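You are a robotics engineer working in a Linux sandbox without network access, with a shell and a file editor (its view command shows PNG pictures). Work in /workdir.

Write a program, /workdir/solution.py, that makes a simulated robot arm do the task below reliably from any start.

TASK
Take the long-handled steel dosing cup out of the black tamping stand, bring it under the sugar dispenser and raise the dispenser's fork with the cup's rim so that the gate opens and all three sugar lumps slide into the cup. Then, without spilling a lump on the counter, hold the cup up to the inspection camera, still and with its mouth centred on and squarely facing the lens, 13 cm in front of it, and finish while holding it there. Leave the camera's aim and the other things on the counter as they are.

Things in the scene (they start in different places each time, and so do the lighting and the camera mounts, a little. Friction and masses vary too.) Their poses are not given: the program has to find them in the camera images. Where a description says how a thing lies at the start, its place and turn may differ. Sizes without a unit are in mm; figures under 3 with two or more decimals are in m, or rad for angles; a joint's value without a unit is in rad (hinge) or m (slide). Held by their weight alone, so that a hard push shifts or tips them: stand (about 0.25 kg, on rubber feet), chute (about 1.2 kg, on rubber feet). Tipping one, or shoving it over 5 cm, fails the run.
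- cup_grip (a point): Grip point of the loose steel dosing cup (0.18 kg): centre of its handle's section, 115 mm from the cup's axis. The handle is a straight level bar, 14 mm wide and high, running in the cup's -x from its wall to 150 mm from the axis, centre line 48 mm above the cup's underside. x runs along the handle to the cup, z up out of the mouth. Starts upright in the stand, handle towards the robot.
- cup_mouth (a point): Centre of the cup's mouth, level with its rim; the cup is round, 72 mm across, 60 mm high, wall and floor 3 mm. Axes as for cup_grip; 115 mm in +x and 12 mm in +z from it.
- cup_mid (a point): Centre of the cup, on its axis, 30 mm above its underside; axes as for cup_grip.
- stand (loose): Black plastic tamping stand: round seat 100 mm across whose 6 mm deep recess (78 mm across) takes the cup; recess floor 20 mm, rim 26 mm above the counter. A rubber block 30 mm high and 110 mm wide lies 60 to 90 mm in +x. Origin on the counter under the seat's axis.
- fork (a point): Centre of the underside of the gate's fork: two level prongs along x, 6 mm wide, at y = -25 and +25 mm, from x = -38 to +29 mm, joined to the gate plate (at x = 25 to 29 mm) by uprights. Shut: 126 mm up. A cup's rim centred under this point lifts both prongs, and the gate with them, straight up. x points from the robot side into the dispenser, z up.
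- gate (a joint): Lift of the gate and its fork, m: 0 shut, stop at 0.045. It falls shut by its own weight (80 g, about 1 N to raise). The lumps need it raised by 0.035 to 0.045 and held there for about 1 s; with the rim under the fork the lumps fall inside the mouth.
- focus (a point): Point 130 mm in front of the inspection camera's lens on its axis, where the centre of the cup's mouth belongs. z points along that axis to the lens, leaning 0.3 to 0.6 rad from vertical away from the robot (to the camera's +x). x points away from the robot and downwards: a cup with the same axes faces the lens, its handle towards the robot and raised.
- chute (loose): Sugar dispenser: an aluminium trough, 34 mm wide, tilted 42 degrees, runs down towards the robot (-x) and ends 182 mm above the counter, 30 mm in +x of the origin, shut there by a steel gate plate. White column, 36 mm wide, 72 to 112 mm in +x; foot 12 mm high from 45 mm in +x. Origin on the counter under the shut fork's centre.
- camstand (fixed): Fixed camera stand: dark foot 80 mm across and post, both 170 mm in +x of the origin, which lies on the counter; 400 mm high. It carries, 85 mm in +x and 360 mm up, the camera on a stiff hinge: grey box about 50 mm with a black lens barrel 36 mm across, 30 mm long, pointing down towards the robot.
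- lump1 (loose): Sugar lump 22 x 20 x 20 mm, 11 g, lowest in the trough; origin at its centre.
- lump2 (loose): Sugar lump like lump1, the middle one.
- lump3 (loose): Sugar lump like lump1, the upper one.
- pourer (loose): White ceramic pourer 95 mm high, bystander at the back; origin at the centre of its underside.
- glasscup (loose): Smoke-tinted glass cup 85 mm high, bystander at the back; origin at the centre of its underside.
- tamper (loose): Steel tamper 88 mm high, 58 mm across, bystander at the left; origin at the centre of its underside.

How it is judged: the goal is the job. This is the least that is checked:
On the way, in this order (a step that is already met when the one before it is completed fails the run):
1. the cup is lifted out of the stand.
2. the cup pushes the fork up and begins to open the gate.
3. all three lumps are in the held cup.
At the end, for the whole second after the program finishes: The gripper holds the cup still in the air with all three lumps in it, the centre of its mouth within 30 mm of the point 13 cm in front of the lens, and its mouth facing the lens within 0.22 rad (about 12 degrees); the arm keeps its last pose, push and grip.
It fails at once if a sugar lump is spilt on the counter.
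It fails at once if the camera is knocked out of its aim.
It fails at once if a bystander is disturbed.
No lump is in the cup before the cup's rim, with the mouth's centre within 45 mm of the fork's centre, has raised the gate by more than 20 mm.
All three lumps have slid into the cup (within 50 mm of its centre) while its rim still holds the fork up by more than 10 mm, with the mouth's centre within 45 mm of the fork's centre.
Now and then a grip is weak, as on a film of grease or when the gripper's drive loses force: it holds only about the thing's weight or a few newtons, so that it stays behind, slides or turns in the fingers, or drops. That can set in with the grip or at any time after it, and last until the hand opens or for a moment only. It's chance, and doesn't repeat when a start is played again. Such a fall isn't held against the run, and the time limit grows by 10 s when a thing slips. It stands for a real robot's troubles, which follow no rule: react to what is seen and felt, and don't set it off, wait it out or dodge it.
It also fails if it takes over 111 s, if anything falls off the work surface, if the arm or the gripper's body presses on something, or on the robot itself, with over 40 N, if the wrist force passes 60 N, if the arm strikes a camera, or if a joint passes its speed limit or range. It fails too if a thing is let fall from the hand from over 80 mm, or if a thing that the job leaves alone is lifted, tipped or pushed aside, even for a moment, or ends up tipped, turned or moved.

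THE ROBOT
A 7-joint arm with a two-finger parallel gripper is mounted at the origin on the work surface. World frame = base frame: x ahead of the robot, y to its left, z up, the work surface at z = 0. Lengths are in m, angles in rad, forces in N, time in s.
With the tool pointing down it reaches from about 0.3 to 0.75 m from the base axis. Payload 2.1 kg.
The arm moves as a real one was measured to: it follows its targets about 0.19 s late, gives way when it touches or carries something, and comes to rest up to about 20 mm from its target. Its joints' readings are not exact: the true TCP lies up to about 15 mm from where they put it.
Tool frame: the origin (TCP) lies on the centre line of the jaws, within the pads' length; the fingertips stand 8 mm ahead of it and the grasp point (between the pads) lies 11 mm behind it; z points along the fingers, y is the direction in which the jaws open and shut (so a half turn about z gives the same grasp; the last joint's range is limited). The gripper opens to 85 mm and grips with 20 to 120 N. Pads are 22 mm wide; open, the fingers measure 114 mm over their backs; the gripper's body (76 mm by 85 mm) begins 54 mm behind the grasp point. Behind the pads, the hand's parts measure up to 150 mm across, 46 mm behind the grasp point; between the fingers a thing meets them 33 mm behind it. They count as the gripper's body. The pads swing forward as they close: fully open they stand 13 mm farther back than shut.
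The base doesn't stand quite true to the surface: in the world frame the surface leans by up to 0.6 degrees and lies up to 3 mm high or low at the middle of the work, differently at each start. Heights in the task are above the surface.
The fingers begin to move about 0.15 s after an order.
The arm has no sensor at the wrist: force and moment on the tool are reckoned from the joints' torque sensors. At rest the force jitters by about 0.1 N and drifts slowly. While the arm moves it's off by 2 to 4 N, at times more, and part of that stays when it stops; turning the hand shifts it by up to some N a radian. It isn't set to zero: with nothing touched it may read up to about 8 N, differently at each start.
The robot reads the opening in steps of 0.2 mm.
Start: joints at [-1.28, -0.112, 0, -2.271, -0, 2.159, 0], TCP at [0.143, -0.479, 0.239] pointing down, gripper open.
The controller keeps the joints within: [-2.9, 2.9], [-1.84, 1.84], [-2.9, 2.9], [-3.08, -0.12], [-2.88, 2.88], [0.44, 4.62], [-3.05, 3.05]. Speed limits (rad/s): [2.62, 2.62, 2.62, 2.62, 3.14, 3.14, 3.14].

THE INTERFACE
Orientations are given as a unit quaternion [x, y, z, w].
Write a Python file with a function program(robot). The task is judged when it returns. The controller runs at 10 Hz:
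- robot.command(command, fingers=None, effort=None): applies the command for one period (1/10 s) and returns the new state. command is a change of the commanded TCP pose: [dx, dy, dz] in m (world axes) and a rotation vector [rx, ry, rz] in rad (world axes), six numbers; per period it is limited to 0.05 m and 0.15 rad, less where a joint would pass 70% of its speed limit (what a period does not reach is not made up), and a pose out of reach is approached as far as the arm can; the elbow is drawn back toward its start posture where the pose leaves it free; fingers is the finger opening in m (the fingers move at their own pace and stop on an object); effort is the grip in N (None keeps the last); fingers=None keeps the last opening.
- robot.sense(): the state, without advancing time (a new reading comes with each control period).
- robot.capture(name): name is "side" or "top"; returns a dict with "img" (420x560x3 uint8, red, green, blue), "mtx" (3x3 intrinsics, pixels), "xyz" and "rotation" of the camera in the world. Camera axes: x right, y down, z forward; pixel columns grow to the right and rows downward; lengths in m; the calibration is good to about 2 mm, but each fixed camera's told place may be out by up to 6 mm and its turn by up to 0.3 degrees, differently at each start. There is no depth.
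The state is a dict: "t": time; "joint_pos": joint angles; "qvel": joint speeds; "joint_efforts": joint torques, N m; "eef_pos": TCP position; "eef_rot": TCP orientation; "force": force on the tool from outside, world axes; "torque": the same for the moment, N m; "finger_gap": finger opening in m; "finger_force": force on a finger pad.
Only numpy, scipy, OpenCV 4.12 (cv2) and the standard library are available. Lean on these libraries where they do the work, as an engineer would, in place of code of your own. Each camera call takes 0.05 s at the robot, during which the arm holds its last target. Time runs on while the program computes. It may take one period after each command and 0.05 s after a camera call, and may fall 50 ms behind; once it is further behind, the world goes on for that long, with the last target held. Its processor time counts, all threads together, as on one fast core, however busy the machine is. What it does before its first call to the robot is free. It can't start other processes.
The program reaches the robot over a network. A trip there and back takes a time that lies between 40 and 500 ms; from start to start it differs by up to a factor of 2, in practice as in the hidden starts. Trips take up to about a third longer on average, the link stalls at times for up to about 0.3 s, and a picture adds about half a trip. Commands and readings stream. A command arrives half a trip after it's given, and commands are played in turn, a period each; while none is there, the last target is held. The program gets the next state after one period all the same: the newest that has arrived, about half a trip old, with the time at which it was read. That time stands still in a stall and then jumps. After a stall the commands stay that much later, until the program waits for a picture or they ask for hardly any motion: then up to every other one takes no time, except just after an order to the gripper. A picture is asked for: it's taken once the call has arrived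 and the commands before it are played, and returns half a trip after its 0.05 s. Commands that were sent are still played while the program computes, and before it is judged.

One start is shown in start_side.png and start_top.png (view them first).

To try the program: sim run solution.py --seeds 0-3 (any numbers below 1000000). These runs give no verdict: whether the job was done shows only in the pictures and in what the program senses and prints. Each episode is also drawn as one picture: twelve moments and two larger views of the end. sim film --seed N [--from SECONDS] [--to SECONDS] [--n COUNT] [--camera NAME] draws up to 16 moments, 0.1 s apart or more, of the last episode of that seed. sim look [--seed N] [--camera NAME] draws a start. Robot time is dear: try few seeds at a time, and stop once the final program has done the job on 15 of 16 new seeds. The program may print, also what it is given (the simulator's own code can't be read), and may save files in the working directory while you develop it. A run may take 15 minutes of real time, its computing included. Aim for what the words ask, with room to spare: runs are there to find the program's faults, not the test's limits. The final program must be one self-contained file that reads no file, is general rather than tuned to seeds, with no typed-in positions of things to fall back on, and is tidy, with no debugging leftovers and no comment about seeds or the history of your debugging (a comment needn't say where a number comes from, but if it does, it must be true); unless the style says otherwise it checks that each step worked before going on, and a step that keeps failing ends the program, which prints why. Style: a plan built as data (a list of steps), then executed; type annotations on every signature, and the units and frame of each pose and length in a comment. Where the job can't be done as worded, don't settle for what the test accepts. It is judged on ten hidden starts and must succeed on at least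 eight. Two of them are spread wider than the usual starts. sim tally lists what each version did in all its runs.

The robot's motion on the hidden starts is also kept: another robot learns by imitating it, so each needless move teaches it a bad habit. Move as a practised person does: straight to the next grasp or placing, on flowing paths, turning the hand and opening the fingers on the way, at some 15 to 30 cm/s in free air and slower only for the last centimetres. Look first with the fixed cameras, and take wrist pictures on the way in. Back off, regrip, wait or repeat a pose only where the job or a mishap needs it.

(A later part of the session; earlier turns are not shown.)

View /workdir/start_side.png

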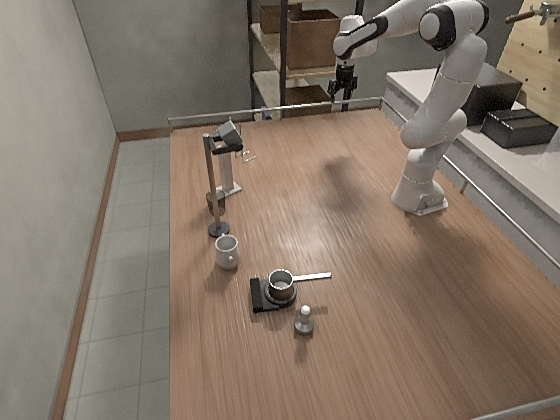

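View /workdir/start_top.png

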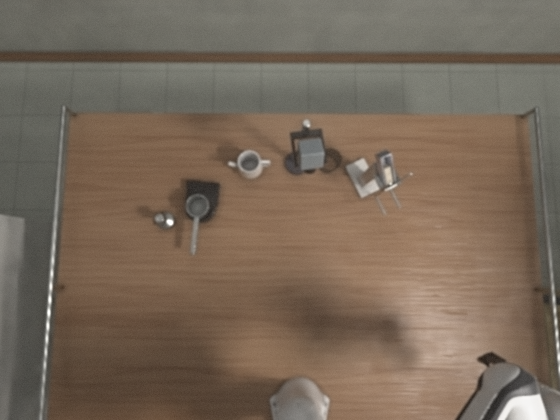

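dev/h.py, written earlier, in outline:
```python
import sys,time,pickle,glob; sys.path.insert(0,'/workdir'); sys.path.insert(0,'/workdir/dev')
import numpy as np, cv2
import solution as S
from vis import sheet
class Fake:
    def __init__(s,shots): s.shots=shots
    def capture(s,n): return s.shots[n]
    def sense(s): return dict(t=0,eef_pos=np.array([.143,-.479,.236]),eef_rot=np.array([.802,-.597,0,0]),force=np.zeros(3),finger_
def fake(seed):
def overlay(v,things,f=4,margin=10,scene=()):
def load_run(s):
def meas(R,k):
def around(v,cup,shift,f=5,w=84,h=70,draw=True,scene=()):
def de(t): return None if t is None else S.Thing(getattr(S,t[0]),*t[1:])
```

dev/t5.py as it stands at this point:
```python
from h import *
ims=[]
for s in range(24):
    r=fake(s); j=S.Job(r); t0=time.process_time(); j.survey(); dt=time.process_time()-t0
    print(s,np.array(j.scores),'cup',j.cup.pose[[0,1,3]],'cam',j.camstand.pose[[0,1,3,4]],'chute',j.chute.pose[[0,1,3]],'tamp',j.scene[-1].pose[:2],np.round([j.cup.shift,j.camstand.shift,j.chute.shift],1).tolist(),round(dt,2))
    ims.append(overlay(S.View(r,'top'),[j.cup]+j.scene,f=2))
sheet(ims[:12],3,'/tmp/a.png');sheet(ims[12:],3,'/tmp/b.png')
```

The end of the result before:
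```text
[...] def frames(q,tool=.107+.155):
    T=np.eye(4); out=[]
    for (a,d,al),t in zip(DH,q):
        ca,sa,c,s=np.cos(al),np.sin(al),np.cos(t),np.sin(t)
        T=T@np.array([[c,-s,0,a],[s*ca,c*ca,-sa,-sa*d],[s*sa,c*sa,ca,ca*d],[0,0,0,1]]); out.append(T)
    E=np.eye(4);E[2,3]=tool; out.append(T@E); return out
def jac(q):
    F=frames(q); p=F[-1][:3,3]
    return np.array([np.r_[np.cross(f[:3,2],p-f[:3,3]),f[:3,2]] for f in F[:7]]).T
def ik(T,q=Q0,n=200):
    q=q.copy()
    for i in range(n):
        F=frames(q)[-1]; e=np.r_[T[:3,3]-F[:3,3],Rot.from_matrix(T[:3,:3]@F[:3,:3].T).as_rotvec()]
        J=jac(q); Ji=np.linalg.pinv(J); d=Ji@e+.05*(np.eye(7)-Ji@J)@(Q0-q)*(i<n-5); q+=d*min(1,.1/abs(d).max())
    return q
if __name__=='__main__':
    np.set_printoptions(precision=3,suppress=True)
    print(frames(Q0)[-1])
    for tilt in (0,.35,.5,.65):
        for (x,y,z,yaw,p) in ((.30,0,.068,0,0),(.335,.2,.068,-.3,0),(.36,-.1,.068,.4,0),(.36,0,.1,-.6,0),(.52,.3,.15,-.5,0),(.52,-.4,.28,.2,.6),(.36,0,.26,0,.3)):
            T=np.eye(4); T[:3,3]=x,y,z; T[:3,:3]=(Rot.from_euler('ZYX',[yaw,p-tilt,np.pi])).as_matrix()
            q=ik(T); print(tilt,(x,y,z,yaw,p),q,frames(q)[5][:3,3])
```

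```bash
cd /workdir/dev && cat > t20.py <<'E'
from h import *
ims=[]
for s in map(int,sys.argv[1:]):
    r=fake(s); j=S.Job(r); j.survey()
    for nm in ('side','top'):
        v=S.View(r,nm); th=j.camstand; sh=S.Shape.of(th)
        c=v.project(th.parts()[1][1][:3,3]+[.01,0,.005],th.shift).astype(int); w=np.array([c-28,c+28]); f=6
        im=cv2.resize(S.crop(v.rgb,w),None,fx=f,fy=f,interpolation=cv2.INTER_CUBIC)[...,::-1].copy()
        raw=im.copy(); lab=v.draw(sh,th.shift,w,f).astype(int); e=(lab!=np.roll(lab,1,0))|(lab!=np.roll(lab,1,1)); im[e]=im[e]*.4+np.array((0,255,0))*.6
        cv2.putText(im,f'{s} {th.joint:.2f}',(3,14),0,.5,(0,255,255)); ims+=[raw,im]
sheet(ims,4,'/tmp/a.png')
E
OMP_NUM_THREADS=1 python3 t20.py 1 5 20 10
```

View /tmp/a.png

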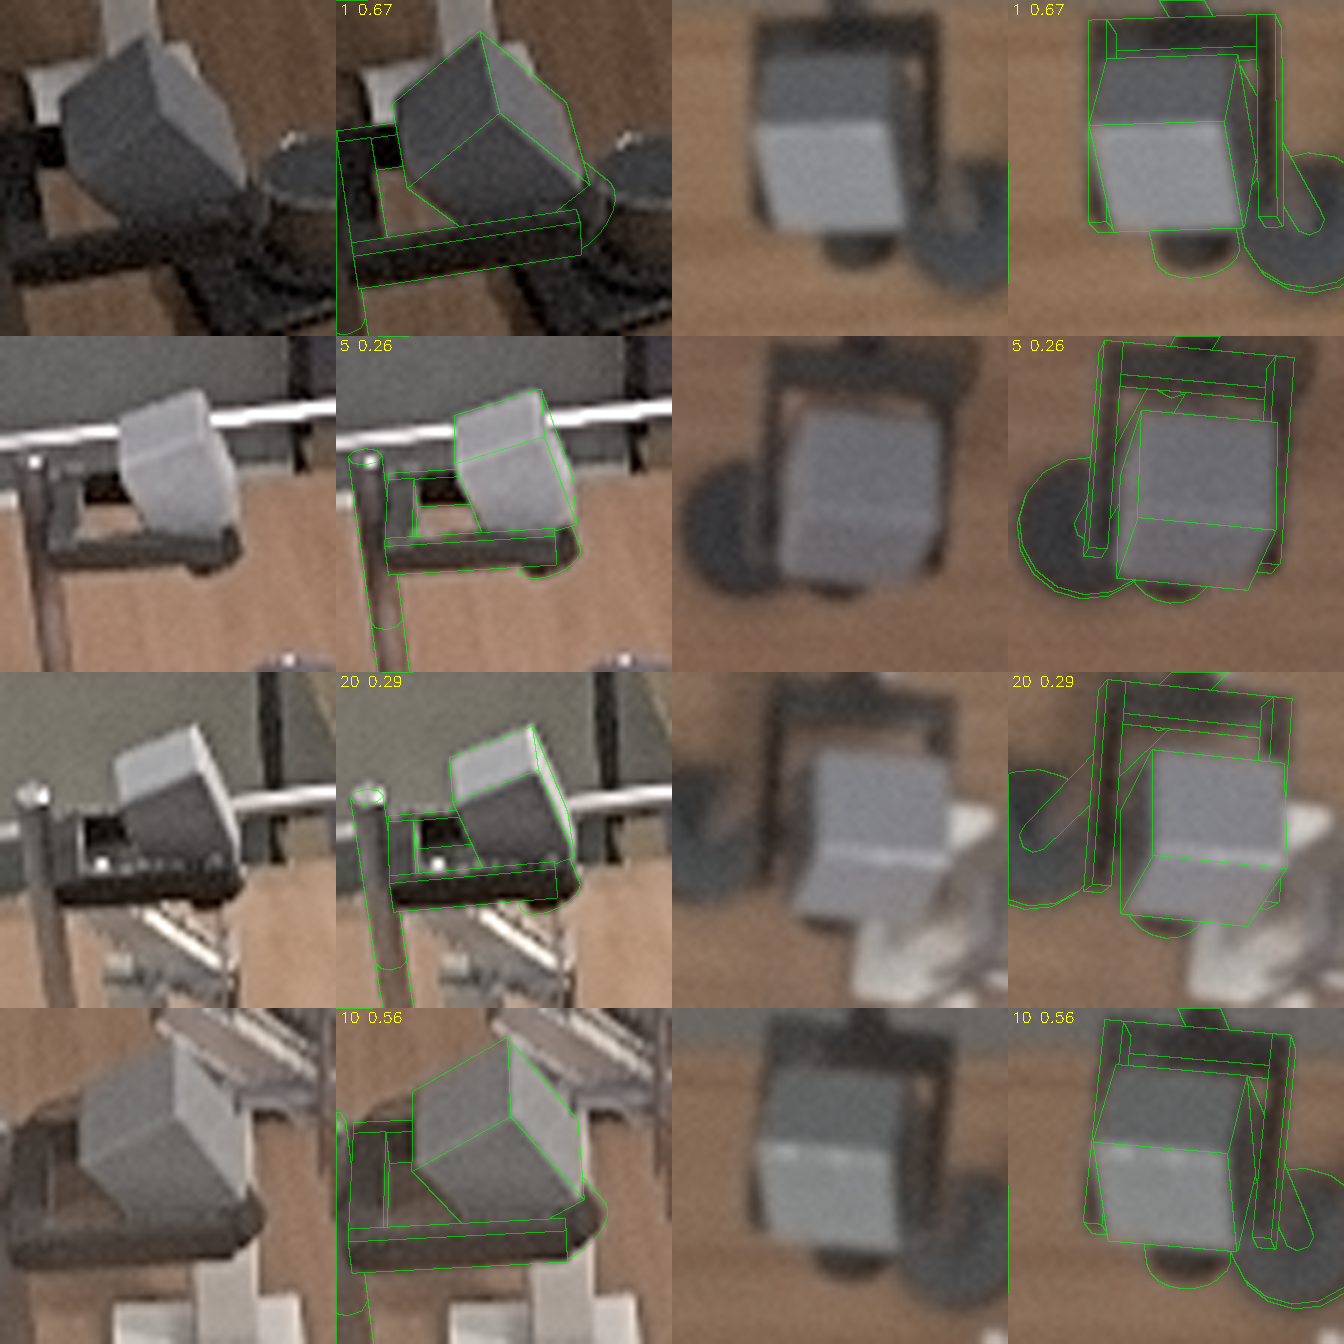

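```bash
cd /workdir/dev && cat > t21.py <<'E'
from h import *
cal=fake(0).shots['top']; ims=[]
for f in sorted(glob.glob('/workdir/looks/top_*.png')):
    img=cv2.imread(f)[...,::-1].copy(); top=S.View(Fake({'top':dict(cal,img=img)}),'top')
    things=[]; out=[]
    for g in (S.cup_in_stand,S.camera_stand,S.dispenser):
        res=S.search(top,g,S.WITHIN_REACH,np.linspace(-.8,.8,13),things,4); sc,found=res[0]
        other=[s for s,t in res[1:] if np.linalg.norm(t[0].pose[:2]-found[0].pose[:2])>.05]
        for i,t in enumerate(found):
            things.append(S.refine(t,[top],(.02,.02,0,.3,0,0,.2*(t.mesh is S.CAMSTAND),0,0),(2,1.5,1.2),things+found[i+1:]))
        S.strike_out(top,things); out.append(f"{sc:.2f}/{max(other+[0]):.2f} {things[-1].pose[[0,1,3]].round(2)}")
    print(f[-7:-4],*out)
    sh=S.Shape.of(*things); w=np.array([[40,20],[520,260]]); lab=top.draw(sh,np.zeros(2),w)>0
    im=S.crop(img,w)[...,::-1].copy(); im[S.grown(lab,1)&~lab]=(0,255,0); cv2.putText(im,f[-7:-4],(3,14),0,.5,(0,255,255)); ims.append(cv2.resize(im,None,fx=.75,fy=.75,interpolation=cv2.INTER_AREA))
sheet(ims[:30],5,'/tmp/a.png'); sheet(ims[30:],5,'/tmp/b.png')
E
OMP_NUM_THREADS=1 python3 t21.py
```

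```text
101 0.47/0.21 [ 0.54 -0.2  -0.03] 0.47/0.04 [ 0.55  0.12 -0.07] 0.50/0.33 [ 0.56  0.37 -0.06]
102 0.51/0.31 [ 0.6  -0.3  -0.02] 0.60/0.21 [0.6  0.32 0.04] 0.45/0.14 [ 0.51 -0.08 -0.56]
103 0.46/0.24 [0.66 0.04 0.08] 0.47/0.13 [ 0.61  0.34 -0.03] 0.41/0.33 [ 0.68 -0.22  0.6 ]
104 0.48/0.23 [ 0.58 -0.42  0.08] 0.49/0.29 [ 0.58 -0.14  0.1 ] 0.47/0.08 [ 0.54  0.22 -0.  ]
105 0.46/0.42 [ 0.64  0.22 -0.29] 0.53/0.00 [ 0.6  -0.08  0.  ] 0.46/0.12 [ 0.61 -0.21  0.17]
106 0.48/0.31 [ 0.63 -0.03 -0.03] 0.52/0.20 [ 0.64 -0.32  0.07] 0.40/0.00 [0.67 0.19 0.03]
107 0.54/0.31 [ 0.61 -0.3   0.08] 0.48/0.21 [ 0.64  0.01 -0.16] 0.51/0.25 [ 0.63  0.3  -0.26]
108 0.51/0.23 [ 0.54 -0.23  0.02] 0.53/0.30 [ 0.58  0.33 -0.09] 0.61/0.00 [ 0.56 -0.02  0.09]
109 0.55/0.26 [ 0.48 -0.34 -0.17] 0.44/0.29 [ 0.54  0.26 -0.01] 0.53/0.38 [ 0.62 -0.02  0.22]
110 0.41/0.30 [ 0.53 -0.17 -0.26] 0.58/0.17 [ 0.54  0.07 -0.01] 0.58/0.22 [0.58 0.32 0.24]
111 0.43/0.30 [ 0.46 -0.42 -0.03] 0.51/0.26 [ 0.47 -0.09 -0.1 ] 0.50/0.34 [0.59 0.24 0.06]
112 0.44/0.32 [ 0.53 -0.38  0.12] 0.50/0.10 [ 0.56 -0.1   0.1 ] 0.48/0.04 [ 0.56  0.19 -0.15]
113 0.45/0.29 [ 0.58  0.33 -0.15] 0.48/0.31 [0.56 0.01 0.11] 0.48/0.02 [ 0.58 -0.32 -0.  ]
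114 0.56/0.24 [ 0.54 -0.04  0.17] 0.49/0.10 [0.51 0.2  0.04] 0.57/0.45 [ 0.55 -0.29 -0.07]
115 0.49/0.32 [ 0.62  0.04 -0.1 ] 0.48/0.25 [ 0.62 -0.3  -0.21] 0.44/0.43 [ 0.62  0.23 -0.28]
116 0.44/0.18 [ 0.62 -0.11  0.22] 0.29/0.26 [ 0.67  0.22 -0.12] 0.45/0.15 [ 0.62 -0.34  0.15]
117 0.44/0.16 [ 0.56 -0.25  0.42] 0.39/0.06 [ 0.53  0.38 -0.11] 0.47/0.14 [0.57 0.08 0.05]
118 0.55/0.26 [ 0.59  0.3  -0.01] 0.35/0.22 [ 0.53 -0.28 -0.06] 0.38/0.13 [ 0.59 -0.05  0.33]
119 0.50/0.28 [ 0.58  0.19 -0.12] 0.58/0.16 [ 0.55 -0.41  0.15] 0.45/0.00 [ 0.6   0.06 -0.02]
120 0.53/0.18 [ 0.54 -0.05 -0.32] 0.43/0.17 [ 0.52 -0.29  0.15] 0.65/0.00 [ 0.66  0.19 -0.  ]
121 0.48/0.21 [ 0.61  0.24 -0.08] 0.39/0.17 [ 0.61 -0.32  0.01] 0.51/0.10 [ 0.62 -0.08 -0.61]
122 0.37/0.10 [0.56 0.35 0.15] 0.38/0.08 [ 0.53 -0.26  0.08] 0.28/0.00 [ 0.6   0.09 -0.3 ]
123 0.43/0.23 [ 0.62 -0.38 -0.24] 0.45/0.10 [ 0.6  -0.11  0.06] 0.36/0.29 [ 0.63  0.25 -0.03]
124 0.53/0.24 [0.52 0.16 0.01] 0.49/0.16 [ 0.52 -0.38 -0.11] 0.45/0.10 [ 0.48 -0.01 -0.08]
125 0.53/0.25 [0.53 0.11 0.2 ] 0.38/0.19 [ 0.51 -0.22 -0.14] 0.50/0.33 [ 0.6   0.3  -0.15]
126 0.55/0.23 [ 0.6   0.09 -0.24] 0.50/0.21 [ 0.62 -0.25  0.12] 0.54/0.18 [0.63 0.27 0.4 ]
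127 0.54/0.29 [0.62 0.28 0.09] 0.41/0.21 [ 0.62 -0.06 -0.16] 0.45/0.35 [ 0.62 -0.35  0.1 ]
128 0.50/0.27 [ 0.52 -0.26  0.22] 0.45/0.23 [ 0.53  0.06 -0.15] 0.43/0.00 [ 0.55  0.24 -0.03]
129 0.47/0.30 [ 0.67 -0.25  0.12] 0.47/0.13 [ 0.63  0.04 -0.03] 0.55/0.09 [0.66 0.18 0.11]
130 0.50/0.18 [0.62 0.04 0.32] 0.37/0.18 [ 0.63 -0.28  0.18] 0.63/0.18 [ 0.54  0.36 -0.14]
131 0.48/0.30 [ 0.55  0.3  -0.09] 0.55/0.12 [0.57 0.03 0.07] 0.61/0.00 [ 0.58 -0.29  0.15]
132 0.48/0.22 [ 0.56 -0.33 -0.02] 0.49/0.32 [ 0.52 -0.01  0.06] 0.59/0.00 [ 0.6   0.32 -0.17]
133 0.50/0.32 [ 0.54 -0.3   0.1 ] 0.59/0.20 [0.53 0.01 0.2 ] 0.61/0.11 [ 0.48  0.32 -0.02]
134 0.52/0.18 [ 0.52 -0.12  0.15] 0.48/0.21 [ 0.52 -0.39  0.02] 0.44/0.00 [0.58 0.22 0.25]
135 0.54/0.25 [0.65 0.29 0.12] 0.34/0.19 [ 0.58 -0.32 -0.02] 0.48/0.00 [ 0.59 -0.03  0.23]
136 0.60/0.29 [ 0.52 -0.12  0.28] 0.57/0.34 [ 0.55  0.18 -0.14] 0.60/0.14 [ 0.55 -0.26  0.23]
137 0.57/0.23 [0.57 0.05 0.02] 0.40/0.24 [ 0.5  -0.23 -0.14] 0.51/0.00 [0.49 0.22 0.05]
138 0.52/0.25 [0.61 0.23 0.15] 0.40/0.28 [ 0.57 -0.05  0.13] 0.44/0.13 [ 0.53 -0.36 -0.61]
139 0.47/0.31 [ 0.61 -0.36  0.15] 0.39/0.13 [ 0.63  0.23 -0.09] 0.34/0.05 [ 0.65  0.07 -0.28]
140 0.46/0.19 [ 0.53  0.27 -0.17] 0.35/0.20 [ 0.53 -0.31 -0.14] 0.42/0.07 [ 0.63 -0.08  0.02]
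141 0.54/0.28 [ 0.53  0.42 -0.3 ] 0.45/0.05 [0.52 0.1  0.08] 0.56/0.17 [ 0.55 -0.26  0.05]
142 0.59/0.32 [ 0.57  0.01 -0.28] 0.60/0.23 [ 0.57 -0.28 -0.06] 0.58/0.33 [ 0.58  0.24 -0.35]
143 0.54/0.27 [0.52 0.19 0.36] 0.56/0.39 [ 0.57 -0.06  0.13] 0.61/0.00 [ 0.56 -0.23 -0.15]
144 0.60/0.28 [0.59 0.06 0.14] 0.52/0.19 [0.56 0.37 0.12] 0.47/0.22 [ 0.56 -0.4  -0.37]
145 0.51/0.22 [ 0.56 -0.04 -0.07] 0.39/0.13 [0.6  0.25 0.04] 0.49/0.00 [ 0.6  -0.27  0.11]
146 0.57/0.26 [ 0.57 -0.06 -0.09] 0.55/0.19 [ 0.53 -0.34 -0.02] 0.56/0.00 [0.54 0.29 0.45]
147 0.51/0.30 [ 0.63  0.01 -0.03] 0.37/0.27 [ 0.62  0.31 -0.06] 0.52/0.34 [ 0.51 -0.39 -0.16]
148 0.57/0.26 [ 0.53  0.27 -0.15] 0.47/0.25 [ 0.51 -0.06 -0.14] 0.41/0.00 [ 0.62 -0.27 -0.  ]
149 0.45/0.33 [0.57 0.02 0.29] 0.48/0.15 [0.58 0.29 0.25] 0.36/0.00 [ 0.59 -0.21 -0.14]
150 0.47/0.17 [ 0.63 -0.02  0.21] 0.21/0.12 [ 0.64 -0.3  -0.17] 0.50/0.22 [ 0.5   0.21 -0.04]
151 0.58/0.20 [ 0.6  -0.3  -0.12] 0.45/0.23 [0.64 0.02 0.02] 0.56/0.32 [ 0.58  0.33 -0.43]
152 0.51/0.28 [ 0.48 -0.29  0.21] 0.34/0.18 [0.5  0.28 0.14] 0.42/0.01 [ 0.58 -0.1  -0.22]
153 0.43/0.26 [0.65 0.23 0.21] 0.39/0.01 [ 0.67 -0.03  0.07] 0.40/0.20 [ 0.65 -0.26  0.31]
154 0.60/0.25 [0.54 0.23 0.12] 0.41/0.16 [ 0.52 -0.38 -0.11] 0.55/0.00 [0.6  0.08 0.02]
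155 0.45/0.33 [ 0.56 -0.24 -0.07] 0.59/0.23 [0.55 0.37 0.21] 0.59/0.32 [ 0.61 -0.06  0.46]
156 0.45/0.32 [ 0.56 -0.09  0.24] 0.52/0.23 [0.57 0.2  0.11] 0.51/0.31 [ 0.61 -0.25  0.58]
157 0.44/0.29 [ 0.59 -0.06 -0.24] 0.50/0.14 [0.57 0.18 0.01] 0.47/0.18 [ 0.61 -0.26  0.62]
158 0.49/0.17 [ 0.57 -0.17 -0.01] 0.45/0.20 [ 0.53  0.43 -0.17] 0.47/0.00 [0.6  0.09 0.03]
159 0.51/0.30 [ 0.63  0.13 -0.08] 0.46/0.20 [ 0.58 -0.17 -0.23] 0.44/0.01 [0.63 0.27 0.31]
```

View /tmp/a.png

View /tmp/b.png

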